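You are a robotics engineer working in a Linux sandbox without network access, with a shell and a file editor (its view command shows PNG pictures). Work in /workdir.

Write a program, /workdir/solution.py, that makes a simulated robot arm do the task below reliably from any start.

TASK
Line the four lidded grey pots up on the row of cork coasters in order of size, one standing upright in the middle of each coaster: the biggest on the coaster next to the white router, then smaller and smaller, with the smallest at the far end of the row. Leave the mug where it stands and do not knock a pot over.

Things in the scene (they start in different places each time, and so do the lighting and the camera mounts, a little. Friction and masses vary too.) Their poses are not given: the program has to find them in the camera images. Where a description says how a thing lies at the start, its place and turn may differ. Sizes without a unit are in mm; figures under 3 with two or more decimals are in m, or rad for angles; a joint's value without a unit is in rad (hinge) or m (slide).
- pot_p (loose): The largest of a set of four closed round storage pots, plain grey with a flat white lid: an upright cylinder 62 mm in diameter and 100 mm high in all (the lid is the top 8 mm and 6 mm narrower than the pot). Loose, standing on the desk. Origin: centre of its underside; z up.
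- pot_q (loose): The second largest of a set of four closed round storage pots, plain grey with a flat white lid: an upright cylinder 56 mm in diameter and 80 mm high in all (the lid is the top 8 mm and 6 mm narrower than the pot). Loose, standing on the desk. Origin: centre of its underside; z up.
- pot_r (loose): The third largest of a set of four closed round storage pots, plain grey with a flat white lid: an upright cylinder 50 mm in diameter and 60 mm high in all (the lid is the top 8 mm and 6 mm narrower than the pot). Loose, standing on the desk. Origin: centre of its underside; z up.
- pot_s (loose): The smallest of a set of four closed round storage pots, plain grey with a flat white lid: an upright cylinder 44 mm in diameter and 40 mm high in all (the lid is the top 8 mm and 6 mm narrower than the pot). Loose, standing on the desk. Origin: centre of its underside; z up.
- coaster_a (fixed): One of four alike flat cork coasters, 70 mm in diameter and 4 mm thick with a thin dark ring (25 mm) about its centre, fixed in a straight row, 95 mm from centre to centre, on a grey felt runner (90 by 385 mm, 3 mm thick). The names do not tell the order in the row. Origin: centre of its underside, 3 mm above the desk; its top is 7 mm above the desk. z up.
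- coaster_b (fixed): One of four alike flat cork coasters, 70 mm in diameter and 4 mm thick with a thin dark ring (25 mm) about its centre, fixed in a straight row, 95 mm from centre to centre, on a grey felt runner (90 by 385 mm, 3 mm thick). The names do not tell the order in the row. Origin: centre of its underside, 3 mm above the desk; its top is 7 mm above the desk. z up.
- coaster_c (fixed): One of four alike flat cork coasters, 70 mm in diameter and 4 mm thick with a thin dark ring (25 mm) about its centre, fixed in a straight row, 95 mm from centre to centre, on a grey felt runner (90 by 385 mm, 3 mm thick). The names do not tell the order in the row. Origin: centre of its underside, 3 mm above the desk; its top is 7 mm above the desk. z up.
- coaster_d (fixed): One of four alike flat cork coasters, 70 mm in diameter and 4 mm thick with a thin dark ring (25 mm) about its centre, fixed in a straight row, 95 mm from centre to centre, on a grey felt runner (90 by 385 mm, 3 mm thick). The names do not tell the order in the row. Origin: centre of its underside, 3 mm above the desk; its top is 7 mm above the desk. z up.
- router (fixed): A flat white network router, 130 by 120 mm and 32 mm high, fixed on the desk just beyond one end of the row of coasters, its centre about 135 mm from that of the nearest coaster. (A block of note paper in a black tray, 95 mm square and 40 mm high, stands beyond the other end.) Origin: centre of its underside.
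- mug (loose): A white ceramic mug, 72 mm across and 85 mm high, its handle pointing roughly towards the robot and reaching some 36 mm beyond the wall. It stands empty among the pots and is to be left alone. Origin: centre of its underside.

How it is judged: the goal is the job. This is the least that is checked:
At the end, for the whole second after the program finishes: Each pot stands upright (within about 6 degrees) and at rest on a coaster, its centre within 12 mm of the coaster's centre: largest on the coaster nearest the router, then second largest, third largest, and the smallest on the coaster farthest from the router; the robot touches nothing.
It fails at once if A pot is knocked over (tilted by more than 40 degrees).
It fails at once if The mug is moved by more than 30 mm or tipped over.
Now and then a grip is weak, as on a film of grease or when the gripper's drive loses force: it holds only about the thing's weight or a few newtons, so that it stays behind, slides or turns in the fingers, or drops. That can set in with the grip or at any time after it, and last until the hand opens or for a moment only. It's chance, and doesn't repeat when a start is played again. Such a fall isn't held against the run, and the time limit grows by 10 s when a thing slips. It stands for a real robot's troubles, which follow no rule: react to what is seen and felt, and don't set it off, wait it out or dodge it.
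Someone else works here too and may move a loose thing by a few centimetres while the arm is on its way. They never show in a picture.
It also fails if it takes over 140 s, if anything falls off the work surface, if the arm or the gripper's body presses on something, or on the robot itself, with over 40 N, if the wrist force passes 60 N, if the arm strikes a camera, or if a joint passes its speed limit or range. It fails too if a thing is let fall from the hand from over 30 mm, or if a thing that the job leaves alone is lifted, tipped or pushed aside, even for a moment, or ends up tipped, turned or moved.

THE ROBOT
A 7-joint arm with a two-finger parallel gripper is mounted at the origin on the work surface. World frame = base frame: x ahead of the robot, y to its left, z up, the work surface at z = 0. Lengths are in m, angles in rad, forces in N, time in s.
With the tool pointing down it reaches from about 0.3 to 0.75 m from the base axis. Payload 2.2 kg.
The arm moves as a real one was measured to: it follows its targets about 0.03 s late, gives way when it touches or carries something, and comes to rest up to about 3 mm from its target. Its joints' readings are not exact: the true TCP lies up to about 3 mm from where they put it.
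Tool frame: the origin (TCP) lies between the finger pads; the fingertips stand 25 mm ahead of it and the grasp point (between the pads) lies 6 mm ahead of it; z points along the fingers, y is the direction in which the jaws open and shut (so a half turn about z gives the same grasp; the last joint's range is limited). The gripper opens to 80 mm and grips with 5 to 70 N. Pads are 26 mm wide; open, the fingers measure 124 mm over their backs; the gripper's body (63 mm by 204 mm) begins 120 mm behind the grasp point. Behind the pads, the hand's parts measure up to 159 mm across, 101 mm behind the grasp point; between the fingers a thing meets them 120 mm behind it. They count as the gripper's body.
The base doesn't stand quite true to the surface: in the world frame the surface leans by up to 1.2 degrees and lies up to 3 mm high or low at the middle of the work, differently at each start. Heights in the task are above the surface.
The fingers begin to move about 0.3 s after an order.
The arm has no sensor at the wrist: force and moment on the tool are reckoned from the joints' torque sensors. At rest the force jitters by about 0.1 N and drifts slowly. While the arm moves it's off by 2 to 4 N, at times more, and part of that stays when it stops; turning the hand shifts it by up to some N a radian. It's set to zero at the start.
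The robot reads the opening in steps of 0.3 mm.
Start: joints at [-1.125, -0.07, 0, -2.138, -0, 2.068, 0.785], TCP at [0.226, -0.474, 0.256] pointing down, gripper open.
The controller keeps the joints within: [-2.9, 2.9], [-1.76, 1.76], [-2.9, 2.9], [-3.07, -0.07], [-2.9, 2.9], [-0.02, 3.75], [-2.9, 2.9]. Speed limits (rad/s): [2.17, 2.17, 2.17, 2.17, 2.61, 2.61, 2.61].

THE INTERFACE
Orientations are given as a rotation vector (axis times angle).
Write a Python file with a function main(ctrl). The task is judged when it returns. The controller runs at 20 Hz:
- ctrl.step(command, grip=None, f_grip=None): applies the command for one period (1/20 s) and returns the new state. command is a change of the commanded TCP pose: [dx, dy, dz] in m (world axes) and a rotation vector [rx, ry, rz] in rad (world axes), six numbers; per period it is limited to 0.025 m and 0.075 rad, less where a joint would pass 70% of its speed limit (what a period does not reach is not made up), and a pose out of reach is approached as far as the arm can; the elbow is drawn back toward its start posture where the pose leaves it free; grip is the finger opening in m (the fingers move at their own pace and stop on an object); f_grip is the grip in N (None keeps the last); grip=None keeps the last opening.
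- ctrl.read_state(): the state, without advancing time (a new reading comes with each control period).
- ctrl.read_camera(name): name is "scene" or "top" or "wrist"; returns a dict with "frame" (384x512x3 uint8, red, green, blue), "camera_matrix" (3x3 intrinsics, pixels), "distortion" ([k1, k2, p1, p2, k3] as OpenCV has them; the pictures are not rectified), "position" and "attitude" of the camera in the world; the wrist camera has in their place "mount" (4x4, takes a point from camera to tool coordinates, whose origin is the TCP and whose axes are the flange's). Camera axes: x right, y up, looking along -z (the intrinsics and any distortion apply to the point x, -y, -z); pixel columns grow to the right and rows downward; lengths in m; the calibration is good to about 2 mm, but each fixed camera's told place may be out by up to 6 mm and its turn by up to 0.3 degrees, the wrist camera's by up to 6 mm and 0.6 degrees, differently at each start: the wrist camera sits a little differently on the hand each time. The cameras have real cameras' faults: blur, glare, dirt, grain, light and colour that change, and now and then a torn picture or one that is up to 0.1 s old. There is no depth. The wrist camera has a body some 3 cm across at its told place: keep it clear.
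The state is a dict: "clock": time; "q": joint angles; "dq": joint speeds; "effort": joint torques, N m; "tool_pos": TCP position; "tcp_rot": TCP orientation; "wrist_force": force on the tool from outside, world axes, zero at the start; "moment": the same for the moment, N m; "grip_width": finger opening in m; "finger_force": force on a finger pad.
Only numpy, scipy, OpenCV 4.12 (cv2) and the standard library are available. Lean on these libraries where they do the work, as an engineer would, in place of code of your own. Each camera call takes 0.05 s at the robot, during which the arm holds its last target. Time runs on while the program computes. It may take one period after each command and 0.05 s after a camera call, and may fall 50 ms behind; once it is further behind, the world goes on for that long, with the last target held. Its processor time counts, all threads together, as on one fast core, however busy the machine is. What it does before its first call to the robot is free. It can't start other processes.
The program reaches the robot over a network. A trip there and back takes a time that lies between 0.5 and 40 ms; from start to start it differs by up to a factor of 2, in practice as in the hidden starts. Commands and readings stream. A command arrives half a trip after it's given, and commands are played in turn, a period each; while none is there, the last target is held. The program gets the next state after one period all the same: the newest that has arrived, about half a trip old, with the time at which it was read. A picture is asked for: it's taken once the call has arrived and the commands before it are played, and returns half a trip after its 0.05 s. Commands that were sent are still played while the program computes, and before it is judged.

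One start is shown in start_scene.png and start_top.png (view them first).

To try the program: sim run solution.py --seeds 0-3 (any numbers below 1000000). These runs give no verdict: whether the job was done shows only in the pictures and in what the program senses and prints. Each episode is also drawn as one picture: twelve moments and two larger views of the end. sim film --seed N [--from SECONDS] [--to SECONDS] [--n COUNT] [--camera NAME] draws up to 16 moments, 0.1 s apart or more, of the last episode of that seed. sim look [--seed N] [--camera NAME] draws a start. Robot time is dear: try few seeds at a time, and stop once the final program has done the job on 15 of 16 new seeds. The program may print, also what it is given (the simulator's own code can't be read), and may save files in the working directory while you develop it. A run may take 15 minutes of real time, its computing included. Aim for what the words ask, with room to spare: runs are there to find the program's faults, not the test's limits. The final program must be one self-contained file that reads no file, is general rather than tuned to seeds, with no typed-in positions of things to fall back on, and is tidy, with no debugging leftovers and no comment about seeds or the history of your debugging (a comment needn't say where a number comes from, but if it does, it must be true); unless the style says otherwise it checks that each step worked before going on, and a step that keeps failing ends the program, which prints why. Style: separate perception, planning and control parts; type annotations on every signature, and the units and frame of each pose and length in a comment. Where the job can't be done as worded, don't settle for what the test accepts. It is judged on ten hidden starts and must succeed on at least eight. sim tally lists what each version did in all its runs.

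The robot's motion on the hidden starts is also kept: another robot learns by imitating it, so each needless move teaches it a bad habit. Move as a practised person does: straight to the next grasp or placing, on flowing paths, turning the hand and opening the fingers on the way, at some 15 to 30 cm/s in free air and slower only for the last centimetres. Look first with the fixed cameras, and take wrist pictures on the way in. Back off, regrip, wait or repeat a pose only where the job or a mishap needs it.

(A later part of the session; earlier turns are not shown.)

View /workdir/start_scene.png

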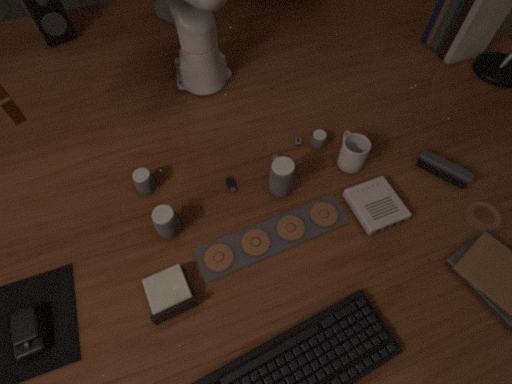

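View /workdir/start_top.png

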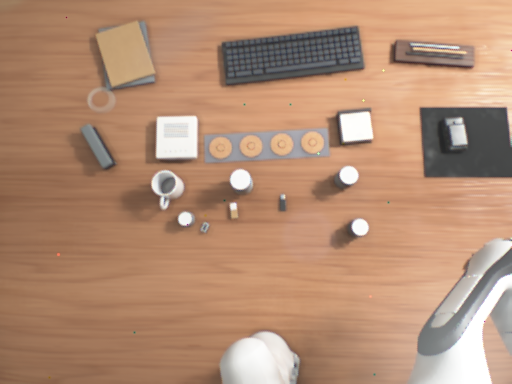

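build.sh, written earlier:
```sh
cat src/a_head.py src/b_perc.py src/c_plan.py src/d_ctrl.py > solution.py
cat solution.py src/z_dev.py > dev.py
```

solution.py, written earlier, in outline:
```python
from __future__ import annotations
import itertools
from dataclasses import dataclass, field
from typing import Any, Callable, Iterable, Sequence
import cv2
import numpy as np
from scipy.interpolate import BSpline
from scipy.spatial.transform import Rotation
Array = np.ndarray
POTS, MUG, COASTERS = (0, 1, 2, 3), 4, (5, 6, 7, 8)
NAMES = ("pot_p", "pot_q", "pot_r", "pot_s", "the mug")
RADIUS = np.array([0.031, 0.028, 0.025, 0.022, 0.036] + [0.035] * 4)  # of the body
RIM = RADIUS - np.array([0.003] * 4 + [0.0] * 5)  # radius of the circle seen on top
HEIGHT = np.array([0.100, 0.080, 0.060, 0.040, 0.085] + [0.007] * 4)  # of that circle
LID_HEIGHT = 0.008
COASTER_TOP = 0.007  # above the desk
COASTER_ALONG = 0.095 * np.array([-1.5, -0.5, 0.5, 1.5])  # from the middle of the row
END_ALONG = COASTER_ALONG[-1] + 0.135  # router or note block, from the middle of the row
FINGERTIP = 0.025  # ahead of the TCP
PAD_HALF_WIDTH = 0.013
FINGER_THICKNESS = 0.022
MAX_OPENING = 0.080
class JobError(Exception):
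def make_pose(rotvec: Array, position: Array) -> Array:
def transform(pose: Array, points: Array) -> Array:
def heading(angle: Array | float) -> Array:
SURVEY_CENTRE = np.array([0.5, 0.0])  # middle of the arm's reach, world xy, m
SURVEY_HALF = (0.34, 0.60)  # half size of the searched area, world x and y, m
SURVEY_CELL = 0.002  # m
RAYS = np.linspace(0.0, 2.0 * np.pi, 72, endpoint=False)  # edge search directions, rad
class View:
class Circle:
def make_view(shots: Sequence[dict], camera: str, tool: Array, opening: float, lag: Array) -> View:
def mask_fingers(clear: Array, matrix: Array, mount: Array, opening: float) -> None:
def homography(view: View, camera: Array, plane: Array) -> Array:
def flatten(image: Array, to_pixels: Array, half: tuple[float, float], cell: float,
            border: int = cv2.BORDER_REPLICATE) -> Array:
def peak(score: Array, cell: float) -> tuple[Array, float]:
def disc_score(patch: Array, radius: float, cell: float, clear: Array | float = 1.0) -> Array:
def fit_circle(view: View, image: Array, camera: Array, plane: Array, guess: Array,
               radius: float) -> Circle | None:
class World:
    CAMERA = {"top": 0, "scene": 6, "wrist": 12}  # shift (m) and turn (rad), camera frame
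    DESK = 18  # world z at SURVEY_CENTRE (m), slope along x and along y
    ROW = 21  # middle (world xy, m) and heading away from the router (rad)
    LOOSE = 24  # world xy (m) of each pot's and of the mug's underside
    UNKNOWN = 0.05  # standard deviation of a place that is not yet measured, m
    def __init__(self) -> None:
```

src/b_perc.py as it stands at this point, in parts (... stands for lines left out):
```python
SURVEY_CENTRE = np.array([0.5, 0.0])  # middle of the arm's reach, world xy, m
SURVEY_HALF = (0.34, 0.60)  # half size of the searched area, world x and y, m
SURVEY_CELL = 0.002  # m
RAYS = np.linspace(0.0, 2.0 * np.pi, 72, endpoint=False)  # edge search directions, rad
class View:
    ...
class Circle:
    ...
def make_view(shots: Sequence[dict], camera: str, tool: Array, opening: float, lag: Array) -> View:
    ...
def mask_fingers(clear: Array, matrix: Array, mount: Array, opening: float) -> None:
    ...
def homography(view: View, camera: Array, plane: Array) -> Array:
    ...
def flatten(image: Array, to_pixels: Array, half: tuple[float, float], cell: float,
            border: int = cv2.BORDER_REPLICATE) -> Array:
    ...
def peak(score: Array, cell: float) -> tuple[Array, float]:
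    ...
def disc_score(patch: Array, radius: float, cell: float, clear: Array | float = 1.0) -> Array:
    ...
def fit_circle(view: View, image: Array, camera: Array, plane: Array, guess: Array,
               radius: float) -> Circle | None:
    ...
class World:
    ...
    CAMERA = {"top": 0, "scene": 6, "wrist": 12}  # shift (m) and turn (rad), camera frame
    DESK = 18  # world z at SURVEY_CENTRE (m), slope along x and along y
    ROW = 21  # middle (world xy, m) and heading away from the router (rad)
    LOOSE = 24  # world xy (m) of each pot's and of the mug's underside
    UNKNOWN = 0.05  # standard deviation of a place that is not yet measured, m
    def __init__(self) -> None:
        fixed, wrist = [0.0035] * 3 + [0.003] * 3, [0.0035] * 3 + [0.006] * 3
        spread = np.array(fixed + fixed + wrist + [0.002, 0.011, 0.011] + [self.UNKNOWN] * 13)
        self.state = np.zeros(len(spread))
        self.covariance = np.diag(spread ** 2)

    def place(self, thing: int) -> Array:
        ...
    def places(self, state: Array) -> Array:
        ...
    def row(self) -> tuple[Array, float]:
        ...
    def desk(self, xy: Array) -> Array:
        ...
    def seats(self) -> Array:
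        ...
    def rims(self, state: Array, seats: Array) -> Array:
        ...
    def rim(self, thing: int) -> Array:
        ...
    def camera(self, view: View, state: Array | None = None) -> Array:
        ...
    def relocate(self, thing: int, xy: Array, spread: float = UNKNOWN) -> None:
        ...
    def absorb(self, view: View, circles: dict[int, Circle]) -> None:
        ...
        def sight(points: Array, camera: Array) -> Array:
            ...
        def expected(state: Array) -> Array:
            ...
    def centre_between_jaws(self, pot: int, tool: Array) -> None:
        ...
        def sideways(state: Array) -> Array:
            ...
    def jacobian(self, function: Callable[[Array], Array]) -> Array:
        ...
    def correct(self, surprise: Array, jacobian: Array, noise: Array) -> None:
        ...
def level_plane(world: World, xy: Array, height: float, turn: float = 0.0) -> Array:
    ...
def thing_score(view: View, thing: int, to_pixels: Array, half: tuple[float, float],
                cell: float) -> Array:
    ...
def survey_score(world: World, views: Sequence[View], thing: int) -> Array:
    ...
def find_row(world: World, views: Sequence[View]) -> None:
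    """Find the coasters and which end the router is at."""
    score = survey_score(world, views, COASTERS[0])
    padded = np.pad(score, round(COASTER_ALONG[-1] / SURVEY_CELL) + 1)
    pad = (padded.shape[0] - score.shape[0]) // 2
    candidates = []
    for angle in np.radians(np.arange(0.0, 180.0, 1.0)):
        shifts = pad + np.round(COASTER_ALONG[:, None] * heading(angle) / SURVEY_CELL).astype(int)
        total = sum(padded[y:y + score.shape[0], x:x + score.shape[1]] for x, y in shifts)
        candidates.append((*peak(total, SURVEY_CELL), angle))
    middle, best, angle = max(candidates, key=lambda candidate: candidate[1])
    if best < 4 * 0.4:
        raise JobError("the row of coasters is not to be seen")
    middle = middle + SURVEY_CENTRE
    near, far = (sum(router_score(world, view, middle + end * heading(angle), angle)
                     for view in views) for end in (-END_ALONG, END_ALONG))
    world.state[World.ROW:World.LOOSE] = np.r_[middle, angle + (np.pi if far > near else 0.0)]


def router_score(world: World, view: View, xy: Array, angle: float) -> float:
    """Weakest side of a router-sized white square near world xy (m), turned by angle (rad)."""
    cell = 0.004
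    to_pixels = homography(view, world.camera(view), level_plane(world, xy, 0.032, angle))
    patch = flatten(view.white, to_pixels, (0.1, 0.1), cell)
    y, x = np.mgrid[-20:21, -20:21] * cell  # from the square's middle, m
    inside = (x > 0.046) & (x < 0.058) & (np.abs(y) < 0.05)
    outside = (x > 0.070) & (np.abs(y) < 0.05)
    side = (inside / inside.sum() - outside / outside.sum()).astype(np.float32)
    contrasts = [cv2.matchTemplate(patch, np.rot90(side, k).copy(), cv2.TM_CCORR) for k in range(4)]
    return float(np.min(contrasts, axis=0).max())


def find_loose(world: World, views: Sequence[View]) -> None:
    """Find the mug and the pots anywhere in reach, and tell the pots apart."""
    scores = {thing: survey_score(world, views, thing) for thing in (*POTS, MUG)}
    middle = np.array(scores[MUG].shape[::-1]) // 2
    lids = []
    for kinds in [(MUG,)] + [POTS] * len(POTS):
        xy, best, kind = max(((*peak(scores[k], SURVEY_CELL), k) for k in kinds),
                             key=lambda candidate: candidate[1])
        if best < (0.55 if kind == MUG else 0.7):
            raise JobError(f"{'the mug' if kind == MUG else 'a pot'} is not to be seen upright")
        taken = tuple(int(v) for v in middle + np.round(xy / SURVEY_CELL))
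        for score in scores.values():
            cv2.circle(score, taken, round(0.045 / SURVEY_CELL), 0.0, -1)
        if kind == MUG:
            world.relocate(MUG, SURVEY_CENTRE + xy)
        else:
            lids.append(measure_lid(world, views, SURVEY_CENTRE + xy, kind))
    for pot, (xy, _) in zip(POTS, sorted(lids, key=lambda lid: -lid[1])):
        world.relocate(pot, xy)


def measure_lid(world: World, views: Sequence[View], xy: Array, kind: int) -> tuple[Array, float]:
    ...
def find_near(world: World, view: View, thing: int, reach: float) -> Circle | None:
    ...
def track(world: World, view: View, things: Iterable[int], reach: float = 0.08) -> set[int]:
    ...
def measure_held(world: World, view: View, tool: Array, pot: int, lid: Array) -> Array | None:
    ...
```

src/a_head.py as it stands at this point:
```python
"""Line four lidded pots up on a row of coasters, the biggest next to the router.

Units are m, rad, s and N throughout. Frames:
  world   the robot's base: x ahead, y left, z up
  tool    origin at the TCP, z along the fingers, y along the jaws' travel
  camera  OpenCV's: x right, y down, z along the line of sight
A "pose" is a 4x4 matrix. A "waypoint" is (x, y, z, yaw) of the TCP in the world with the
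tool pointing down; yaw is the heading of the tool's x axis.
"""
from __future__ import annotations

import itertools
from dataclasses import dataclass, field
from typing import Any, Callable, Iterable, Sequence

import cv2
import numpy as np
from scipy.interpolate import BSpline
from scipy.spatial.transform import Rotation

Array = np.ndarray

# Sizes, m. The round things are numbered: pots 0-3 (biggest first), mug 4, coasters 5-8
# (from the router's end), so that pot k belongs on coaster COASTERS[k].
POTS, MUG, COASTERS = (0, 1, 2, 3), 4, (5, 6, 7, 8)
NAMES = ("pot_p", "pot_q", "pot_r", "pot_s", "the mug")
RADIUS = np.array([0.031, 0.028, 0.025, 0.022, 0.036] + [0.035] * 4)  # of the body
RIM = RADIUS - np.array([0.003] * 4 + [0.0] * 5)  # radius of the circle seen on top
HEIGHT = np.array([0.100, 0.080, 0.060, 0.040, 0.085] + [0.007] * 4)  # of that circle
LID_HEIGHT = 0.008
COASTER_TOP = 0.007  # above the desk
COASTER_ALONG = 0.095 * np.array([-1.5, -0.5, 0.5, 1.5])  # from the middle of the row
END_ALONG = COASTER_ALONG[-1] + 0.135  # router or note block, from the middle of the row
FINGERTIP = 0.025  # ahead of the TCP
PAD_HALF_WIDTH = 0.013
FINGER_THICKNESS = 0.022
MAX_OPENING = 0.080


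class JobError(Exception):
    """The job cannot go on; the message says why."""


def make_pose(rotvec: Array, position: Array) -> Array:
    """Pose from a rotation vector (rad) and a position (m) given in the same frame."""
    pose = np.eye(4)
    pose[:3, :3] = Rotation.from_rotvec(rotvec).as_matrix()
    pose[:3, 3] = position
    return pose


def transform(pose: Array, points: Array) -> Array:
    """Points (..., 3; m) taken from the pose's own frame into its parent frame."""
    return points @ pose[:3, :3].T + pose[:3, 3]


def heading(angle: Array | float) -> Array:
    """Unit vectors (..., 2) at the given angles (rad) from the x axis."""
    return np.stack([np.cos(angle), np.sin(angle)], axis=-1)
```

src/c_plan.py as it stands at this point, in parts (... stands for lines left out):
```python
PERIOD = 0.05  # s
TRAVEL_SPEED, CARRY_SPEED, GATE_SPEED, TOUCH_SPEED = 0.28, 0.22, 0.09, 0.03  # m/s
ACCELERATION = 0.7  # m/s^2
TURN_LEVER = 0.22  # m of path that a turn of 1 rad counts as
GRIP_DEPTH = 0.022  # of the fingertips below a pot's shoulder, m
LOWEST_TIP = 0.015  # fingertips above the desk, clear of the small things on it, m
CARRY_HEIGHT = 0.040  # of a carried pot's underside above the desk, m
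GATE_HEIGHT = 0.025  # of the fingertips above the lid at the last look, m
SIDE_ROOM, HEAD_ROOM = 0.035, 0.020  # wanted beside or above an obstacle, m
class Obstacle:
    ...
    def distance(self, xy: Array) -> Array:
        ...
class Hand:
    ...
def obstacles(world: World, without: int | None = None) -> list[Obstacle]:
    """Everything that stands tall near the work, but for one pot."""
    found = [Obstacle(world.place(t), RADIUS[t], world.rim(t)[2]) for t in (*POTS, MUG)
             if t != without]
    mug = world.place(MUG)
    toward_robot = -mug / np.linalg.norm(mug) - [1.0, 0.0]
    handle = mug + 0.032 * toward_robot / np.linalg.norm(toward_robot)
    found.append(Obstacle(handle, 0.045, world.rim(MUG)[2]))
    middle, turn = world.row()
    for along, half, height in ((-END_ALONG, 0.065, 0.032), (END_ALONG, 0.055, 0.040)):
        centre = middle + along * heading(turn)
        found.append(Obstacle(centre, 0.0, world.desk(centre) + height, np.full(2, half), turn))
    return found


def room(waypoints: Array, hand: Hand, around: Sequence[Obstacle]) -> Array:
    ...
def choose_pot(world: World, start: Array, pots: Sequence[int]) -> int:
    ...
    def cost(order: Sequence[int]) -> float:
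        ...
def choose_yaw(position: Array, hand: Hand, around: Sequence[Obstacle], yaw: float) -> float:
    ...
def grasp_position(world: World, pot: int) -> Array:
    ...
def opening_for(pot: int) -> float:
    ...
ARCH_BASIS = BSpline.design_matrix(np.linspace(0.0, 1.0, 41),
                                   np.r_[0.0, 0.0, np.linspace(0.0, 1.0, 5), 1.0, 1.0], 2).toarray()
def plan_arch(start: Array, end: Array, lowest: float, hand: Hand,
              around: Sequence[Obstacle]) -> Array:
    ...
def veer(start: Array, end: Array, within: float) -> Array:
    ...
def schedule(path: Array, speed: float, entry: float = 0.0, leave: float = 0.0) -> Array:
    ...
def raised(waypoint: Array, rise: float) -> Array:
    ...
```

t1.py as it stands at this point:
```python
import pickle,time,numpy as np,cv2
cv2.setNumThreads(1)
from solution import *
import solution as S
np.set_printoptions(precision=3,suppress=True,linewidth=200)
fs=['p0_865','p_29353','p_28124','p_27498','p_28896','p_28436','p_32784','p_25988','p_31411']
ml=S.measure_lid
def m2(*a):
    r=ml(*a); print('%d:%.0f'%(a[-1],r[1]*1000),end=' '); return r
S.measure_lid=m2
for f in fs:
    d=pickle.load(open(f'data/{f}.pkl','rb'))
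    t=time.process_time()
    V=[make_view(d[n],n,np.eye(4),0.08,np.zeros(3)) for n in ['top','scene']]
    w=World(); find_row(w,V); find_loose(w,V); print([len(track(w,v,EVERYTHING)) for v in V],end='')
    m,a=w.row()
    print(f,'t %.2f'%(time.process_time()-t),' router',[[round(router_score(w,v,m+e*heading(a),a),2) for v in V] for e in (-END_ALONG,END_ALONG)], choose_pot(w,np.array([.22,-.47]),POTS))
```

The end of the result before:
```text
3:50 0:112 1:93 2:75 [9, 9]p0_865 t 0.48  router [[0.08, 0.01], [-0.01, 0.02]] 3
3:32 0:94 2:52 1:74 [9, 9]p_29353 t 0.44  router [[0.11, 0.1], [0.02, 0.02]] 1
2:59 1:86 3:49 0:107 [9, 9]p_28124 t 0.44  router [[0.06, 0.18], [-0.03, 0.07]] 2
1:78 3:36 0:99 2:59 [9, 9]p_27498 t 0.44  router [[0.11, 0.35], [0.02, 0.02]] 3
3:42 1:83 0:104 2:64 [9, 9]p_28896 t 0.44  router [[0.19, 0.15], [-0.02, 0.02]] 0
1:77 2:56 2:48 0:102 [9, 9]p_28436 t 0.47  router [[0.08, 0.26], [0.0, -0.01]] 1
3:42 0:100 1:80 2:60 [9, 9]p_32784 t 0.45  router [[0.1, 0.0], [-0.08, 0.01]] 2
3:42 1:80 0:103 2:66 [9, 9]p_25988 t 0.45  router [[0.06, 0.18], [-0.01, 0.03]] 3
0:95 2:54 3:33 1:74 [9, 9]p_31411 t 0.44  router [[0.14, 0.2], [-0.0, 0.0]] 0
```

```bash
cd /workdir; python3 - <<'E'
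s=open('src/b_perc.py').read()
a=s.index('    middle = middle + SURVEY_CENTRE\n'); b=s.index('def find_loose')
s=s[:a]+'''    middle = middle + SURVEY_CENTRE
    ends = [middle + along * heading(angle) for along in (-END_ALONG, END_ALONG)]
    routers = [find_square(world, views, end, angle, ROUTER_HEIGHT, 0.0625) for end in ends]
    side = int(routers[1][1] > routers[0][1])
    if routers[side][1] < routers[1 - side][1] + 0.05:
        raise JobError("it is not clear at which end the router stands")
    world.state[World.ROW:World.LOOSE] = np.r_[middle, angle + side * np.pi]
    world.router = routers[side][0]
    world.block, _ = find_square(world, views, ends[1 - side], angle, BLOCK_HEIGHT, 0.043)


def find_square(world: World, views: Sequence[View], xy: Array, angle: float, height: float,
                half: float) -> tuple[Array, float]:
    """World xy (m) of a white square near xy, and the contrast of its weakest side.

    The square is turned by angle (rad), lies height above the desk and is 2 * half wide (m).
    """
    cell = 0.004
    plane = level_plane(world, xy, height, angle)
    y, x = np.mgrid[-20:21, -20:21] * cell  # from the square's middle, m
    inside, outside = ((np.abs(x - half - out) < 0.006) & (np.abs(y) < 0.8 * half)
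                       for out in (-0.010, 0.012))
    side = (inside / inside.sum() - outside / outside.sum()).astype(np.float32)
    patch = sum(flatten(view.white, homography(view, world.camera(view), plane), (0.14, 0.14), cell)
                for view in views) / len(views)
    contrasts = [cv2.matchTemplate(patch, np.rot90(side, k).copy(), cv2.TM_CCORR) for k in range(4)]
    centre, contrast = peak(np.min(contrasts, axis=0), cell)
    return transform(plane, np.r_[centre, 0.0])[:2], contrast


'''+s[b:]
s=s.replace('''        self.covariance = np.diag(spread ** 2)
''','''        self.covariance = np.diag(spread ** 2)
        self.router, self.block = np.zeros(2), np.zeros(2)  # world xy (m), set by find_row
''')
open('src/b_perc.py','w').write(s)
s=open('src/a_head.py').read()
s=s.replace("FINGERTIP = ","ROUTER_HEIGHT, BLOCK_HEIGHT = 0.032, 0.040\nFINGERTIP = ",1)
open('src/a_head.py','w').write(s)
s=open('src/c_plan.py').read()
s=s.replace('''    middle, turn = world.row()
    for along, half, height in ((-END_ALONG, 0.065, 0.032), (END_ALONG, 0.055, 0.040)):
        centre = middle + along * heading(turn)
''','''    _, turn = world.row()
    for centre, half, height in ((world.router, 0.067, ROUTER_HEIGHT),
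                                 (world.block, 0.052, BLOCK_HEIGHT)):
''')
open('src/c_plan.py','w').write(s)
s=open('t1.py').read()
s=s.replace("[[round(router_score(w,v,m+e*heading(a),a),2) for v in V] for e in (-END_ALONG,END_ALONG)]","[round(find_square(w,V,m+e*heading(a),a,.032,.0625)[1],2) for e in (-END_ALONG,END_ALONG)],[(p-m)@heading(a+np.array([0,np.pi/2])).T for p in (w.router,w.block)]")
open('t1.py','w').write(s)
E
sh build.sh; python3 t1.py
```

```text
3:50 0:112 1:93 2:75 [9, 9]p0_865 t 0.46  router [0.79, 0.01] [array([-0.276,  0.039]), array([0.272, 0.025])] 3
3:32 0:94 2:52 1:74 [9, 9]p_29353 t 0.43  router [0.73, 0.04] [array([-0.271,  0.036]), array([0.272, 0.03 ])] 1
2:59 1:86 3:49 0:107 [9, 9]p_28124 t 0.43  router [0.93, 0.04] [array([-0.267, -0.034]), array([ 0.264, -0.034])] 2
1:78 3:36 0:99 2:59 [9, 9]p_27498 t 0.43  router [0.84, 0.03] [array([-0.267,  0.032]), array([0.272, 0.037])] 3
3:42 1:83 0:104 2:64 [9, 9]p_28896 t 0.42  router [0.75, 0.01] [array([-0.27, -0.03]), array([ 0.265, -0.032])] 0
1:77 2:56 2:48 0:102 [9, 9]p_28436 t 0.44  router [0.8, 0.02] [array([-0.27 ,  0.029]), array([0.277, 0.032])] 1
3:42 0:100 1:80 2:60 [9, 9]p_32784 t 0.43  router [0.69, 0.02] [array([-0.275, -0.036]), array([ 0.264, -0.033])] 2
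3:42 1:80 0:103 2:66 [9, 9]p_25988 t 0.42  router [0.97, 0.02] [array([-0.271,  0.034]), array([0.272, 0.036])] 3
0:95 2:54 3:33 1:74 [9, 9]p_31411 t 0.44  router [0.85, 0.02] [array([-0.265,  0.032]), array([0.27 , 0.032])] 0
```

```bash
cd /workdir; sed -i 's/routers\[1 - side\]\[1\] + 0.05/routers[1 - side][1] + 0.1/' src/b_perc.py; sh build.sh; time sim run dev.py --seeds 0
```

```text
seed 0: ran (30.91 s, 0.53 s of it while the program computed)
  peaks (forces smoothed over 0.04 s; joint_speed as a share of its limit): {'wrist_N': 9.43, 'joint_speed': 0.53}
  printed:
    held [-0.0018  0.0001 -0.0008] [ 0.0031  0.0013 -0.0112] [ 0.0032  0.0012 -0.0111]
    pot_s set down 1.1 mm from the coaster's centre
    held [-0.0006  0.0007 -0.0054] [ 0.0013  0.0006 -0.0094] [-0.0021  0.0004 -0.0046]
    pot_p set down 2.8 mm from the coaster's centre
    pot_q: it slipped out of the fingers
    held [ 0.0002  0.0011 -0.0053] [-0.0004  0.0015 -0.0049] [-0.0011  0.0011 -0.0046]
    pot_q set down 4.5 mm from the coaster's centre
    held [-0.0002  0.0007 -0.0053] [-0.0017  0.0006 -0.0026] [-0.0008  0.0005 -0.0042]
    pot_r set down 2.4 mm from the coaster's centre
    All four pots stand on their coasters.
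    data/r_29188.pkl clock 29.5333
seed 0 drawn, picture: /workdir/pics/film_10_0.png
1 run

real	0m40.382s
user	0m0.034s
sys	0m0.000s
```

View /workdir/pics/film_10_0.png

```bash
cd /workdir; python3 -c "import matplotlib; print(matplotlib.__version__)"; cat > an.py <<'E'
import pickle,sys,numpy as np,cv2
from solution import *
np.set_printoptions(precision=1,suppress=True,linewidth=200)
L=pickle.load(open(sys.argv[1],'rb'))
t0,t1=(float(sys.argv[2]),float(sys.argv[3])) if len(sys.argv)>2 else (0,1e9)
tgt=L[0][1]['tool_pos'].copy(); clock=0; last=None
for l in L:
    if l[0]=='step':
        s=l[1]; tgt=tgt+l[2][:3]; clock=s['clock']
        if t0<=clock<=t1: print('%.3f'%clock,'tgt',tgt*1000,'err',(s['tool_pos']-tgt)*1000,'v%.0f'%(np.linalg.norm(l[2][:3])*2e4),'F',s['wrist_force'],'w %.1f ff %.1f'%(s['grip_width']*1000,s['finger_force']),'' if l[3] is None else 'g%.0f'%(l[3]*1000), 'cpu%.0f'%((l[4]-last)*1000) if last and l[4]-last>0.005 else '')
        last=l[5]
    elif not t0<=clock<=t1: continue
    elif l[0]=='state': print('  state %.3f'%l[1]['clock'],'err',(l[1]['tool_pos']-tgt)*1000)
    elif l[0]=='cam': print('  CAM',l[1],'cpu%.0f'%((l[3]-last)*1000) if last else ''); last=l[4]
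    elif l[0]=='phase': print('PHASE',l[1],l[2])
    elif l[0]=='track': print('  track',l[1],l[6])
E
python3 an.py data/r_29188.pkl 0 10
```

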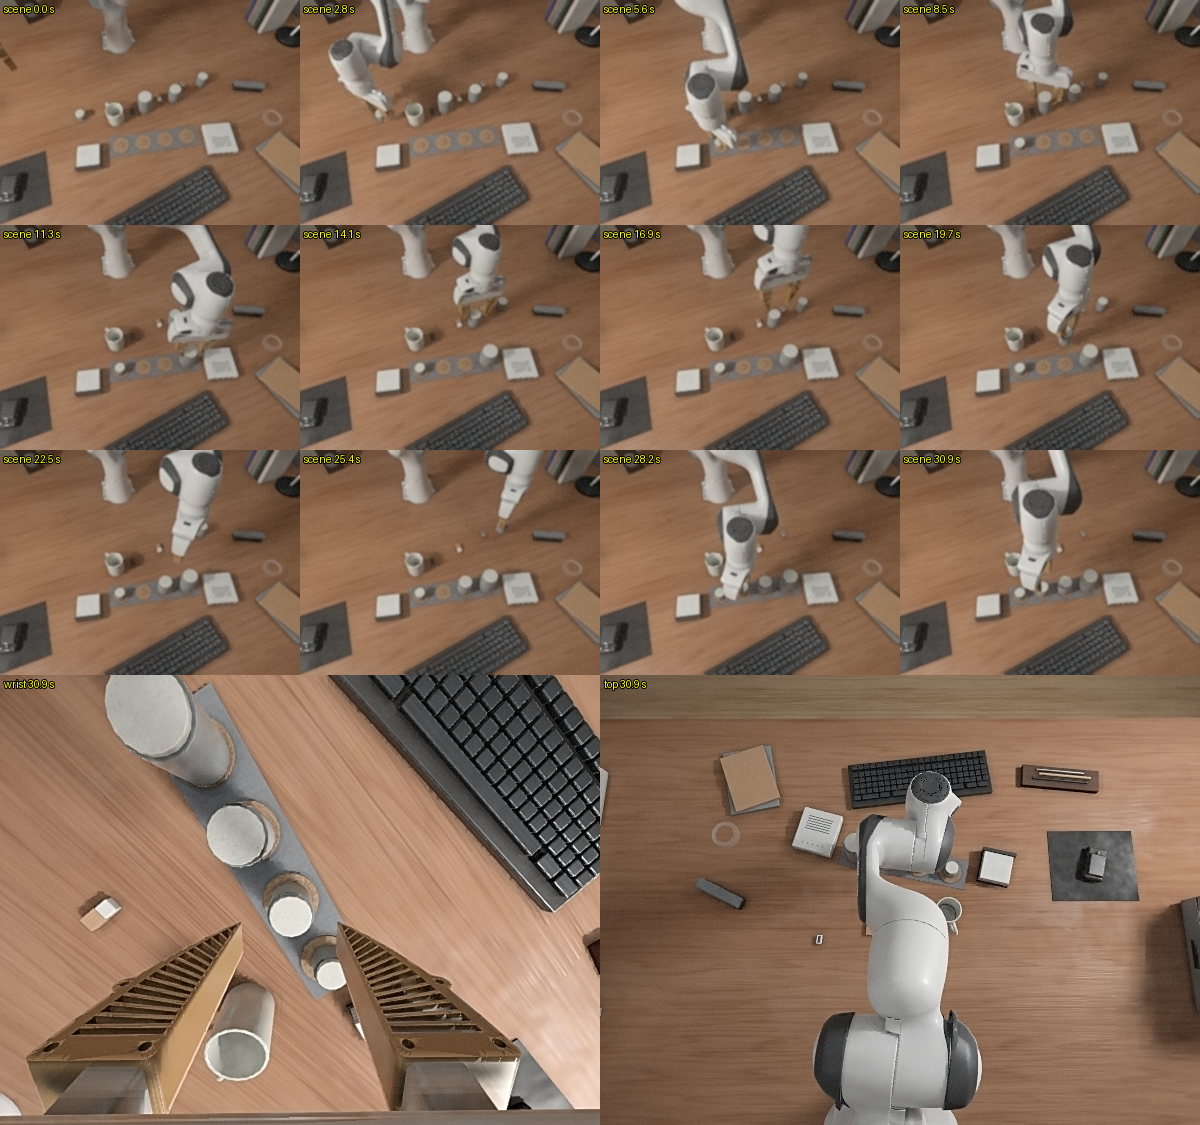

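```text
  state 0.000 err [0. 0. 0.]
  CAM top 
  CAM top cpu0
  CAM top cpu0
  state 0.167 err [-0. -0. -0.]
  CAM scene cpu11
  CAM scene cpu0
  CAM scene cpu0
  state 0.333 err [ 0. -0.  0.]
  track top [0, 1, 2, 3, 4, 5, 6, 7, 8]
  track scene [0, 1, 2, 3, 4, 5, 6, 7, 8]
PHASE approach (3,)
0.842 tgt [ 226.6 -472.5  256.8] err [-0.5 -0.6 -1.5] v35 F [-0.1 -0.2 -0.4] w 80.6 ff 0.0 g70 cpu483
0.892 tgt [ 227.1 -472.   258.4] err [-0.7 -1.4 -2.5] v35 F [-0.2 -0.1 -1.1] w 80.6 ff 0.0 g70 
0.942 tgt [ 229.5 -469.5  259.1] err [-2.2 -3.9 -2.1] v71 F [-0.8 -1.9 -0.8] w 80.6 ff 0.0 g70 
0.992 tgt [ 233.2 -465.9  257.9] err [-4.  -5.9  0.3] v107 F [-0.5 -1.  -0.8] w 80.6 ff 0.0 g70 
1.042 tgt [ 237.8 -461.3  255. ] err [-4.8 -6.8  3.3] v141 F [-2.7 -1.3  1.3] w 80.6 ff 0.0 g70 
1.092 tgt [ 243.2 -455.9  250.8] err [-4.9 -6.3  5.6] v175 F [-2.4 -1.7  1.2] w 80.6 ff 0.0 g70 
1.142 tgt [ 249.5 -449.7  245.3] err [-4.7 -5.5  6.7] v208 F [-1.6 -0.5  0.5] w 78.8 ff 0.0 g70 
1.192 tgt [ 256.6 -442.6  238.6] err [-4.7 -5.6  6.9] v241 F [-1.3  0.6  0.9] w 75.0 ff 0.0  
1.242 tgt [ 264.5 -434.7  231.2] err [-5.1 -6.1  6.4] v267 F [-2.1 -1.1  0.5] w 71.8 ff 0.0  
1.292 tgt [ 272.5 -426.8  223.8] err [-5.3 -5.9  5.6] v270 F [-2.9 -1.8  0.8] w 70.7 ff 0.0  
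1.342 tgt [ 280.5 -418.9  216.3] err [-5.4 -5.4  5. ] v270 F [-1.8 -1.4 -0. ] w 70.1 ff 0.0  
1.392 tgt [ 288.4 -410.9  208.9] err [-5.4 -4.9  5.1] v270 F [-1.5  1.3 -2.4] w 70.1 ff 0.0  
1.442 tgt [ 296.4 -403.   201.4] err [-5.4 -4.6  5.6] v270 F [-0.6 -0.   0.7] w 70.1 ff 0.0  
1.492 tgt [ 304.4 -395.1  194. ] err [-5.4 -4.5  6.2] v270 F [-1.4 -0.3 -0.3] w 70.1 ff 0.0  
1.542 tgt [ 312.4 -387.1  186.5] err [-5.6 -4.6  6.4] v270 F [-2.6 -1.   0. ] w 70.1 ff 0.0  
1.592 tgt [ 320.3 -379.2  179.1] err [-5.7 -4.8  6.2] v270 F [-1.8  0.8  0.2] w 70.1 ff 0.0  
1.642 tgt [ 328.3 -371.3  171.6] err [-5.8 -4.8  5.9] v270 F [ 0.2 -0.6  0.3] w 70.1 ff 0.0  
1.692 tgt [ 336.3 -363.3  164.1] err [-5.7 -4.8  5.7] v270 F [-3.3 -0.6 -0.6] w 70.1 ff 0.0  
1.742 tgt [ 344.3 -355.4  156.7] err [-5.6 -4.6  5.6] v270 F [ 0.4  0.2 -0.8] w 70.1 ff 0.0  
1.792 tgt [ 352.2 -347.4  149.2] err [-5.4 -4.3  5.7] v270 F [-1.7  0.1 -0.3] w 70.1 ff 0.0  
1.842 tgt [ 360.2 -339.5  141.8] err [-5.2 -4.1  5.8] v270 F [-3.1 -0.  -0.3] w 70.1 ff 0.0  
1.892 tgt [ 368.2 -331.6  134.3] err [-5.3 -4.   6. ] v270 F [-1.3  0.7 -0.3] w 70.1 ff 0.0  
1.942 tgt [ 376.2 -323.6  126.9] err [-5.5 -4.   6.1] v270 F [-1.8  0.7  0.1] w 70.1 ff 0.0  
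1.992 tgt [ 383.9 -315.9  119.5] err [-5.4 -3.9  6. ] v264 F [-1.7  0.1 -1. ] w 70.1 ff 0.0  
2.042 tgt [ 390.6 -309.3  112.4] err [-4.4 -2.9  5.5] v235 F [-1.6  1.  -1.2] w 70.1 ff 0.0  
2.092 tgt [ 396.1 -303.8  105.9] err [-2.9 -1.3  4.9] v203 F [-2.   1.2 -1.5] w 70.1 ff 0.0  
2.142 tgt [ 400.2 -299.7   99.7] err [-1.5  0.1  4.3] v170 F [-0.8  1.9 -2. ] w 70.1 ff 0.0  
2.192 tgt [ 402.8 -297.1   94. ] err [-0.3  1.3  3.8] v135 F [-0.6  1.   0.3] w 70.1 ff 0.0  
2.242 tgt [ 403.9 -296.1   89. ] err [0.8 2.2 3.4] v105 F [-2.1  1.7 -0. ] w 70.1 ff 0.0  
  CAM wrist cpu0
  state 2.300 err [ 1.5  2.3 -1.5]
  track wrist [3, 8]
2.350 tgt [ 403.8 -295.9   83.7] err [0.8 0.9 1.8] v106 F [-1.2  0.4 -1.2] w 70.1 ff 0.0  cpu46
2.400 tgt [ 403.7 -295.6   78.1] err [-0.1 -0.8  5.7] v112 F [-2.1  0.8 -0.1] w 70.1 ff 0.0  
2.450 tgt [ 403.5 -295.3   72.6] err [-0.8 -1.4  7.9] v112 F [-2.   0.5  1.7] w 70.1 ff 0.0  
2.500 tgt [ 403.4 -295.1   67. ] err [-1.2 -0.6  7.7] v111 F [-1.4 -0.4 -0.3] w 70.1 ff 0.0  
2.550 tgt [ 403.4 -295.1   61.4] err [-1.   0.7  6.1] v112 F [-1.2  0.3  0.6] w 70.1 ff 0.0  
2.600 tgt [ 403.4 -295.1   55.8] err [-0.6  1.5  4.4] v112 F [-1.   1.  -0.7] w 70.1 ff 0.0  
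2.650 tgt [ 403.4 -295.1   50.3] err [-0.2  1.4  3.4] v111 F [-0.3  0.5 -0.7] w 70.1 ff 0.0  
2.700 tgt [ 403.4 -295.1   45.3] err [-0.3  0.9  2.8] v99 F [-2.   0.3 -1.3] w 70.1 ff 0.0  
2.750 tgt [ 403.4 -295.1   41.9] err [-0.6  0.4  1.7] v68 F [-2.3 -0.1 -0.5] w 70.1 ff 0.0  
2.800 tgt [ 403.4 -295.1   40.1] err [-0.8  0.1  0.2] v36 F [-1.7  0.1 -0.8] w 70.1 ff 0.0  
2.850 tgt [ 403.4 -295.1   38.4] err [-0.7 -0.   0.2] v36 F [-2.2 -0.5 -0.4] w 70.1 ff 0.0  
PHASE grip (3,)
2.900 tgt [ 403.4 -295.1   38.4] err [-0.5  0.  -0.5] v0 F [-1.4 -0.  -0.2] w 70.1 ff 0.0 g0 
  CAM scene cpu0
  state 2.967 err [-0.   0.1 -0.3]
  track scene [0, 1, 2, 4]
  CAM top cpu26
  state 3.025 err [ 0.4  0.  -0.1]
  track top [0, 1, 2, 4]
3.075 tgt [ 403.4 -295.1   38.4] err [ 0.4 -0.1 -0. ] v0 F [-0.6  0.8 -0.6] w 70.1 ff 0.0  cpu22
3.125 tgt [ 403.4 -295.1   38.4] err [ 0.2 -0.4 -0.1] v0 F [-0.6  0.6 -1. ] w 70.1 ff 0.0  
3.175 tgt [ 403.4 -295.1   38.4] err [-0.  -0.6 -0.1] v0 F [-0.9  0.3 -1. ] w 69.5 ff 0.0  
3.225 tgt [ 403.4 -295.1   38.4] err [-0.1 -0.7 -0.2] v0 F [-0.6  0.  -0.6] w 66.6 ff 0.0  
3.275 tgt [ 403.4 -295.1   38.4] err [-0.1 -0.6 -0.2] v0 F [-0.7  0.4 -0.4] w 62.2 ff 0.0  
3.325 tgt [ 403.4 -295.1   38.4] err [-0.  -0.5 -0.2] v0 F [-0.8  0.3 -0.5] w 57.5 ff 0.0  
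3.375 tgt [ 403.4 -295.1   38.4] err [-0.  -0.5 -0.3] v0 F [-1.   0.1 -0.5] w 52.6 ff 0.0  
3.425 tgt [ 403.4 -295.1   38.4] err [-0.1 -0.5 -0.3] v0 F [-1.1  0.1 -0.6] w 47.6 ff 0.0  
3.475 tgt [ 403.4 -295.1   38.4] err [-0.1 -0.5 -0.3] v0 F [-1.2  1.1 -0.2] w 42.6 ff 3.9  
3.525 tgt [ 403.4 -295.1   38.4] err [-0.1 -0.5 -0.3] v0 F [-1.5  0.7  0. ] w 41.2 ff 30.0  
  CAM wrist cpu0
  state 3.583 err [-0.1 -0.5 -0.3]
  track wrist [3]
PHASE carry (3, array([-0.,  0., -0.]))
  CAM wrist cpu27
  state 3.642 err [-0.1 -0.5 -0.3]
3.692 tgt [ 403.4 -295.1   40.2] err [-0.  -0.6 -2.1] v37 F [-1.9  0.8 -1.8] w 41.2 ff 30.0  cpu12
3.742 tgt [ 403.4 -295.1   42.1] err [ 0.2 -0.8 -3.3] v37 F [-2.1  1.  -2.7] w 41.2 ff 30.0  
3.792 tgt [ 403.4 -295.1   46.1] err [ 0.5 -1.2 -5.5] v81 F [-1.6  0.1 -3.4] w 41.2 ff 30.0  
3.842 tgt [ 403.4 -295.1   52.1] err [ 0.6 -1.4 -8. ] v120 F [-2.3 -0.2 -4.2] w 41.2 ff 30.0  
3.892 tgt [ 403.5 -295.1   59.7] err [ 0.7 -1.6 -9.6] v151 F [-1.4  0.5 -4.3] w 41.2 ff 30.0  
3.942 tgt [ 404.7 -294.3   66.8] err [-0.1 -2.4 -8.4] v145 F [-3.2  0.7 -4.1] w 41.2 ff 30.0  
3.992 tgt [ 408.1 -292.1   72.2] err [-2.5 -4.2 -4.5] v135 F [-3.8  0.4 -0.7] w 41.2 ff 30.0  
4.042 tgt [ 413.8 -288.4   76.6] err [-5.7 -6.  -0.8] v163 F [-4.  -0.1 -1. ] w 41.2 ff 30.0  
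4.092 tgt [ 421.6 -283.3   79.9] err [-8.5 -7.2  1.4] v197 F [-4.4 -0.4 -0.7] w 41.2 ff 30.0  
4.142 tgt [ 430.4 -277.6   82.1] err [-9.3 -6.7  2. ] v215 F [-3.9 -0.6 -0.2] w 41.2 ff 30.0  
4.192 tgt [ 439.4 -271.8   83.5] err [-8.2 -4.7  1.5] v215 F [-3.5  0.1 -1.6] w 41.2 ff 30.0  
4.242 tgt [ 448.3 -266.    84.9] err [-6.5 -2.5  0.2] v215 F [-1.5 -0.9 -0.7] w 41.2 ff 30.0  
4.292 tgt [ 457.3 -260.2   86.3] err [-5.4 -1.2 -1.2] v215 F [-1.8  0.9 -2.7] w 41.2 ff 30.0  
4.342 tgt [ 466.2 -254.4   87.6] err [-5.3 -1.5 -1.9] v215 F [-3.8  0.2 -4. ] w 41.2 ff 30.0  
4.392 tgt [ 475.2 -248.5   89. ] err [-5.9 -2.7 -1.8] v215 F [-3.2 -0.2 -3. ] w 41.2 ff 30.0  
4.442 tgt [ 484.2 -242.7   90.4] err [-6.5 -3.8 -1.2] v215 F [-1.8 -1.4 -2. ] w 41.2 ff 30.0  
4.492 tgt [ 493.1 -236.9   91.8] err [-6.9 -4.2 -0.6] v215 F [-2.  -1.  -0.6] w 41.2 ff 30.0  
4.542 tgt [ 502.1 -231.1   93.1] err [-6.9 -3.9 -0.2] v215 F [-2.6  0.2 -1.1] w 41.2 ff 30.0  
4.592 tgt [ 511.1 -225.3   94.5] err [-6.7 -3.2 -0.2] v215 F [-3.  -0.2 -1.4] w 41.2 ff 30.0  
4.642 tgt [ 520.  -219.5   95.9] err [-6.5 -2.7 -0.5] v215 F [-3.  -1.1 -2.5] w 41.2 ff 30.0  
4.692 tgt [ 529.  -213.7   97.2] err [-6.5 -2.5 -0.9] v215 F [-1.9  0.7 -1.1] w 41.2 ff 30.0  
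4.742 tgt [ 538.  -207.9   98.6] err [-6.5 -2.7 -1.1] v215 F [-2.3 -0.6 -2.8] w 41.2 ff 30.0  
4.792 tgt [ 546.9 -202.   100. ] err [-6.7 -3.1 -1.1] v215 F [-3.7  0.3 -2.8] w 41.2 ff 30.0  
4.842 tgt [ 555.9 -196.2  101.4] err [-6.8 -3.3 -1. ] v215 F [-2.2 -0.3 -1.2] w 41.2 ff 30.0  
4.892 tgt [ 564.8 -190.4  102.7] err [-6.9 -3.3 -0.9] v215 F [-2.2  1.1 -2.4] w 41.2 ff 30.0  
4.942 tgt [ 573.8 -184.6  104. ] err [-6.8 -3.1 -0.8] v215 F [-3.4  0.9 -2.8] w 41.2 ff 30.0  
4.992 tgt [ 581.9 -179.3  104.1] err [-6.1 -2.4  0.4] v194 F [-2.1 -0.  -1.2] w 41.2 ff 30.0  
5.042 tgt [ 588.8 -174.9  101.8] err [-4.7 -1.   3. ] v169 F [-0.1 -0.1  1. ] w 41.2 ff 30.0  
5.092 tgt [ 594.2 -171.4   97.6] err [-3.2  0.5  5.7] v155 F [-1.3  0.6  0.4] w 41.2 ff 30.0  
5.142 tgt [ 598.1 -168.8   91. ] err [-2.2  1.5  7.9] v161 F [-0.8 -0.2  0.1] w 41.2 ff 30.0  
5.192 tgt [ 600.7 -167.1   83. ] err [-2.1  1.9  8.7] v173 F [-1.7 -0.6  2.9] w 41.2 ff 30.0  
5.242 tgt [ 601.8 -166.5   75.9] err [-1.5  2.   6.5] v144 F [-0.1  1.7 -1.1] w 41.2 ff 30.0  
5.292 tgt [ 602.1 -166.2   70.3] err [-0.9  1.5  2.4] v111 F [-0.4  1.4 -1.6] w 41.2 ff 30.0  
5.342 tgt [ 602.3 -166.1   66.5] err [-0.6  0.6 -1.4] v77 F [-1.8  1.8 -3.2] w 41.2 ff 30.0  
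  CAM wrist cpu0
  state 5.408 err [-0.2 -0.5 -6.1]
  track wrist []
5.458 tgt [ 602.3 -166.1   63. ] err [ 0.2 -0.8 -2. ] v69 F [-1.6  0.1 -1.1] w 41.2 ff 30.0  cpu35
5.508 tgt [ 602.3 -166.1   59.6] err [ 0.7 -0.8  2.6] v69 F [-0.9  0.2 -0.6] w 41.2 ff 30.0  
5.558 tgt [ 602.3 -166.1   56.1] err [ 0.4 -0.5  5.4] v69 F [-0.8  0.4 -0. ] w 41.2 ff 30.0  
5.608 tgt [ 602.3 -166.1   52.8] err [-0.7 -0.1  5.7] v67 F [-1.7  1.1  0.6] w 41.2 ff 30.0  
5.658 tgt [ 602.3 -166.1   50.5] err [-1.3  0.1  3.5] v47 F [-1.   0.1 -0.7] w 41.2 ff 30.0  
5.708 tgt [ 602.3 -166.1   49. ] err [-1.1 -0.   0.4] v30 F [ 0.1 -0.6 -2. ] w 41.2 ff 30.0  
5.758 tgt [ 602.3 -166.1   47.5] err [-0.6 -0.4 -1.1] v30 F [-7.3  4.  20.8] w 41.2 ff 30.0  
PHASE release (3,)
5.808 tgt [ 602.3 -166.1   47.5] err [-0.1 -0.6 -0.4] v0 F [-0.6  1.8 -1.1] w 41.2 ff 30.0 g70 
  CAM scene cpu0
  state 5.867 err [ 0.2 -0.8  0. ]
  track scene [0, 1, 2]
  CAM top cpu27
  state 5.925 err [ 0.1 -0.7 -0.1]
  track top [0, 1, 2]
5.975 tgt [ 602.3 -166.1   47.5] err [ 0.1 -0.7 -0.1] v0 F [-0.6  1.2 -1.4] w 41.2 ff 30.0  cpu28
6.025 tgt [ 602.3 -166.1   47.5] err [ 0.  -0.8 -0.1] v0 F [-0.9  1.6 -1.8] w 41.2 ff 30.0  
6.075 tgt [ 602.3 -166.1   47.5] err [-0.  -0.9 -0.2] v0 F [-0.8  1.5 -1.8] w 41.5 ff 22.8  
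6.125 tgt [ 602.3 -166.1   47.5] err [-0.1 -0.9 -0.2] v0 F [-0.9  1.7 -1.7] w 44.1 ff 0.2  
6.175 tgt [ 602.3 -166.1   47.5] err [-0.  -0.8 -0.3] v0 F [-0.5  1.7 -1.2] w 48.2 ff 0.0  
6.225 tgt [ 602.3 -166.1   47.5] err [-0.  -0.7 -0.3] v0 F [-0.5  1.2 -1.5] w 52.9 ff 0.0  
6.275 tgt [ 602.3 -166.1   47.5] err [-0.  -0.6 -0.4] v0 F [-0.3  1.4 -1.4] w 57.5 ff 0.0  
  CAM wrist cpu0
  state 6.333 err [-0.1 -0.6 -0.4]
  track wrist [3]
PHASE approach (0,)
6.383 tgt [ 602.3 -166.1   49.3] err [ 0.  -0.6 -2.1] v37 F [-0.3  1.5 -1.8] w 67.5 ff 0.0  cpu33
6.433 tgt [ 602.3 -166.1   51.1] err [ 0.4 -0.8 -3. ] v37 F [-0.8  1.2 -2. ] w 69.2 ff 0.0  
6.483 tgt [ 602.3 -166.1   55.1] err [ 1.  -1.1 -4.9] v79 F [-0.9  1.1 -2. ] w 69.8 ff 0.0  
6.533 tgt [ 602.3 -166.1   61. ] err [ 1.3 -1.3 -7.2] v117 F [-0.9 -0.  -3.6] w 69.8 ff 0.0 g80 
6.583 tgt [ 602.3 -166.1   68.5] err [ 1.4 -1.3 -8.8] v150 F [-1.2  1.7 -3.5] w 70.1 ff 0.0 g80 
6.633 tgt [ 602.2 -166.1   77.7] err [ 1.6 -1.4 -9.7] v185 F [-1.2  1.1 -3.2] w 70.1 ff 0.0 g80 
6.683 tgt [ 602.  -165.8   88.6] err [  2.   -1.6 -10.1] v218 F [-0.9  1.5 -3.8] w 70.1 ff 0.0 g80 
6.733 tgt [ 601.3 -165.   101.1] err [  2.7  -2.2 -10.4] v251 F [-0.3 -0.3 -3.6] w 70.1 ff 0.0 g80 
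6.783 tgt [ 599.7 -163.2  114.5] err [  3.6  -3.4 -10.3] v272 F [-1.9 -0.9 -2.2] w 70.1 ff 0.0 g80 
6.833 tgt [ 597.2 -160.3  126.5] err [ 4.6 -4.7 -8.2] v252 F [-0.  -0.3 -3.5] w 71.5 ff 0.0 g80 
6.883 tgt [ 593.8 -156.5  136. ] err [ 5.5 -5.9 -4.3] v216 F [ 1.3 -0.1  0. ] w 75.3 ff 0.0 g80 
6.933 tgt [ 589.7 -151.8  142.8] err [ 6.  -6.3 -0.1] v185 F [ 0.2 -0.7  0.6] w 78.5 ff 0.0 g80 
6.983 tgt [ 584.9 -146.4  147.1] err [ 6.1 -6.1  2.9] v168 F [-1.2 -0.3  0.2] w 79.4 ff 0.0 g80 
7.033 tgt [ 579.2 -139.9  149.2] err [ 6.3 -6.2  3.9] v177 F [ 0.6 -2.  -0.4] w 79.7 ff 0.0 g80 
7.083 tgt [ 572.4 -132.2  150.1] err [ 6.5 -6.7  2.9] v206 F [-0.2 -0.3  0.4] w 80.0 ff 0.0 g80 
7.133 tgt [ 564.6 -123.3  151. ] err [ 7.4 -7.8  0.3] v237 F [-0.3 -0.3 -0.1] w 80.0 ff 0.0 g80 
7.183 tgt [ 556.4 -114.   152. ] err [ 8.3 -8.4 -2. ] v251 F [ 0.6 -0.2 -2.2] w 80.0 ff 0.0 g80 
7.233 tgt [ 548.1 -104.6  153. ] err [ 8.6 -8.2 -2.8] v251 F [ 0.7 -0.  -2.9] w 80.0 ff 0.0 g80 
7.283 tgt [539.9 -95.2 154. ] err [ 8.3 -7.5 -2.2] v251 F [-0.1 -1.  -1.4] w 80.0 ff 0.0 g80 
7.333 tgt [531.6 -85.8 155. ] err [ 7.8 -6.8 -0.7] v251 F [-2.  -0.6 -1.5] w 80.0 ff 0.0 g80 
7.383 tgt [523.3 -76.4 156. ] err [ 7.3 -6.5  0.6] v251 F [-0.  -0.8 -0.7] w 80.0 ff 0.0 g80 
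7.433 tgt [515.1 -67.  157. ] err [ 7.  -6.6  1. ] v251 F [-0.2 -2.  -0.9] w 80.0 ff 0.0 g80 
7.483 tgt [506.8 -57.6 158. ] err [ 6.9 -6.9  0.7] v251 F [-0.4 -0.4 -0.4] w 80.0 ff 0.0 g80 
7.533 tgt [498.6 -48.2 159. ] err [ 7.  -7.2 -0.1] v251 F [-0.1  0.1 -0.7] w 80.0 ff 0.0 g80 
7.583 tgt [490.4 -38.9 160. ] err [ 7.1 -7.3 -0.8] v249 F [-0.3 -0.5 -2.2] w 80.0 ff 0.0 g80 
7.633 tgt [482.9 -30.4 160.8] err [ 6.6 -6.5 -0.9] v228 F [-2.   0.7 -1.6] w 80.0 ff 0.0 g80 
7.683 tgt [476.4 -23.  161. ] err [ 5.4 -5.  -0.1] v197 F [-2.2  0.4 -0.8] w 80.0 ff 0.0 g80 
7.733 tgt [470.9 -16.8 160.4] err [ 3.9 -3.5  1.5] v166 F [-2.2  1.7 -1.4] w 80.0 ff 0.0 g80 
7.783 tgt [466.6 -11.8 158.8] err [ 2.5 -2.4  3.2] v135 F [-2.1  2.3 -0.6] w 80.0 ff 0.0 g80 
7.833 tgt [463.5  -8.4 155.8] err [ 1.  -1.5  4.8] v110 F [-2.6  0.6  1.7] w 80.0 ff 0.0 g80 
7.883 tgt [462.2  -6.9 151.3] err [-0.8 -0.2  6. ] v97 F [-2.5  0.7  1.5] w 80.0 ff 0.0 g80 
  CAM wrist cpu0
  state 7.950 err [-2.3  0.7  0.5]
  track wrist [0, 4, 5, 6, 7]
8.000 tgt [462.1  -7.1 145.8] err [-1.7  0.3  3.2] v110 F [-3.4  0.5  1. ] w 80.0 ff 0.0  cpu38
8.050 tgt [461.6  -7.4 139.9] err [-0.5 -0.2  6.2] v119 F [-1.4  1.4  1.9] w 80.0 ff 0.0  
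8.100 tgt [461.2  -7.7 133.9] err [-0.  -0.5  7.5] v119 F [-1.2  1.5  1.8] w 80.0 ff 0.0  
8.150 tgt [461.1  -7.9 128. ] err [-0.5 -0.8  6.9] v119 F [-2.4  0.1  1.4] w 80.0 ff 0.0  
8.200 tgt [461.1  -7.9 122. ] err [-1.1 -0.9  5.5] v119 F [-2.9 -0.3  1.1] w 80.0 ff 0.0  
8.250 tgt [461.1  -7.9 116. ] err [-1.3 -0.7  4.3] v119 F [-4.1 -0.9  0.9] w 80.0 ff 0.0  
8.300 tgt [461.1  -7.9 110.1] err [-1.2 -0.4  3.9] v119 F [-3.4  0.3  0.8] w 80.0 ff 0.0  
8.350 tgt [461.1  -7.9 104.5] err [-1.  -0.3  3.9] v112 F [-2.9 -0.8  0.8] w 80.0 ff 0.0  
8.400 tgt [461.1  -7.9 100.4] err [-0.8 -0.3  2.9] v81 F [-4.   0.9  0.2] w 80.0 ff 0.0  
8.450 tgt [461.1  -7.9  98.5] err [-0.6 -0.4  0.7] v38 F [-2.8  1.   0.2] w 80.0 ff 0.0  
8.500 tgt [461.1  -7.9  96.6] err [-0.4 -0.6  0. ] v38 F [-1.6  0.8 -0.4] w 80.0 ff 0.0  
PHASE grip (0,)
8.550 tgt [461.1  -7.9  96.6] err [-0.2 -0.7 -1. ] v0 F [-2.3  1.1 -0.6] w 80.0 ff 0.0 g0 
  CAM scene cpu0
  state 8.608 err [ 0.1 -0.7 -0.7]
  track scene [1, 2, 3, 4]
  CAM top cpu20
  state 8.667 err [ 0.3 -0.5 -0.3]
  track top [2, 3, 4]
8.717 tgt [461.1  -7.9  96.6] err [ 0.4 -0.4 -0.1] v0 F [-2.7  0.4 -0.1] w 80.0 ff 0.0  cpu20
8.767 tgt [461.1  -7.9  96.6] err [ 0.4 -0.5 -0.1] v0 F [-2.8  0.4 -0.5] w 80.0 ff 0.0  
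8.817 tgt [461.1  -7.9  96.6] err [ 0.4 -0.6 -0.1] v0 F [-3.   0.7 -0.6] w 80.0 ff 0.0  
8.867 tgt [461.1  -7.9  96.6] err [ 0.4 -0.6 -0.1] v0 F [-2.8  0.6 -0.2] w 77.4 ff 0.0  
8.917 tgt [461.1  -7.9  96.6] err [ 0.4 -0.6 -0.1] v0 F [-2.8  0.5 -0.2] w 73.0 ff 0.0  
8.967 tgt [461.1  -7.9  96.6] err [ 0.4 -0.5 -0.1] v0 F [-3.1  0.3 -0.2] w 68.3 ff 0.0  
9.017 tgt [461.1  -7.9  96.6] err [ 0.4 -0.5 -0.1] v0 F [-3.1  0.3 -0.1] w 63.4 ff 0.0  
9.067 tgt [461.1  -7.9  96.6] err [ 0.4 -0.4 -0.1] v0 F [-3.2  0.2 -0.1] w 59.3 ff 30.0  
  CAM wrist cpu0
  state 9.133 err [ 0.4 -0.4 -0.1]
  track wrist [4, 5, 6, 7]
PHASE carry (0, array([-0.,  0., -0.]))
  CAM wrist cpu42
  state 9.192 err [ 0.4 -0.4 -0.1]
9.242 tgt [461.1  -7.9  98.5] err [ 0.5 -0.4 -1.9] v37 F [-3.1  0.2 -2.6] w 59.3 ff 30.0  cpu11
9.292 tgt [461.1  -7.9 100.3] err [ 0.3 -0.5 -3.5] v37 F [-2.5 -0.1 -3.8] w 59.3 ff 30.0  
9.342 tgt [461.1  -7.9 104.3] err [ 0.  -0.7 -6.5] v80 F [-1.8  0.6 -5.2] w 59.3 ff 30.0  
9.392 tgt [461.1  -7.9 110.3] err [ 0.  -1.  -9.5] v119 F [-3.   1.  -7.5] w 59.3 ff 30.0  
9.442 tgt [461.1  -7.8 117.8] err [  0.4  -1.3 -11.2] v150 F [-4.2  0.8 -7.3] w 59.3 ff 30.0  
9.492 tgt [462.2  -7.2 124.9] err [-0.  -2.1 -9.8] v143 F [-1.9 -0.1 -7.3] w 59.3 ff 30.0  
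9.542 tgt [465.4  -5.2 129.9] err [-2.2 -3.6 -5.3] v126 F [-4.  -1.6 -4.2] w 59.3 ff 30.0  
9.592 tgt [470.7  -2.  133.7] err [-5.3 -5.  -0.9] v146 F [-5.2 -1.  -1.8] w 59.3 ff 30.0  
9.642 tgt [478.    2.4 136.1] err [-8.3 -6.   2. ] v176 F [-5.1 -3.1 -1.8] w 59.3 ff 30.0  
9.692 tgt [486.6   7.6 137.2] err [-10.3  -6.    3.1] v202 F [-5.1 -2.7 -2.6] w 59.3 ff 30.0  
9.742 tgt [495.4  12.9 137.4] err [-10.3  -4.9   2.5] v205 F [-4.8 -0.2 -2.5] w 59.3 ff 30.0  
9.792 tgt [504.2  18.2 137.4] err [-9.1 -3.5  0.4] v205 F [-4.4  0.2 -3.4] w 59.3 ff 30.0  
9.842 tgt [512.9  23.5 137.5] err [-7.7 -2.9 -2. ] v205 F [-2.9  0.5 -3.1] w 59.3 ff 30.0  
9.892 tgt [521.7  28.9 137.5] err [-6.9 -3.1 -3.5] v205 F [-4.9 -1.5 -3.1] w 59.3 ff 30.0  
9.942 tgt [530.5  34.2 137.6] err [-6.8 -3.8 -3.6] v205 F [-3.6 -1.  -4.4] w 59.3 ff 30.0  
9.992 tgt [539.3  39.5 137.6] err [-7.1 -4.4 -2.7] v205 F [-5.4 -1.6 -4.6] w 59.3 ff 30.0  
Traceback (most recent call last):
  File "<string>", line 1, in <module>
    import matplotlib; print(matplotlib.__version__)
    ^^^^^^^^^^^^^^^^^
ModuleNotFoundError: No module named 'matplotlib'
```

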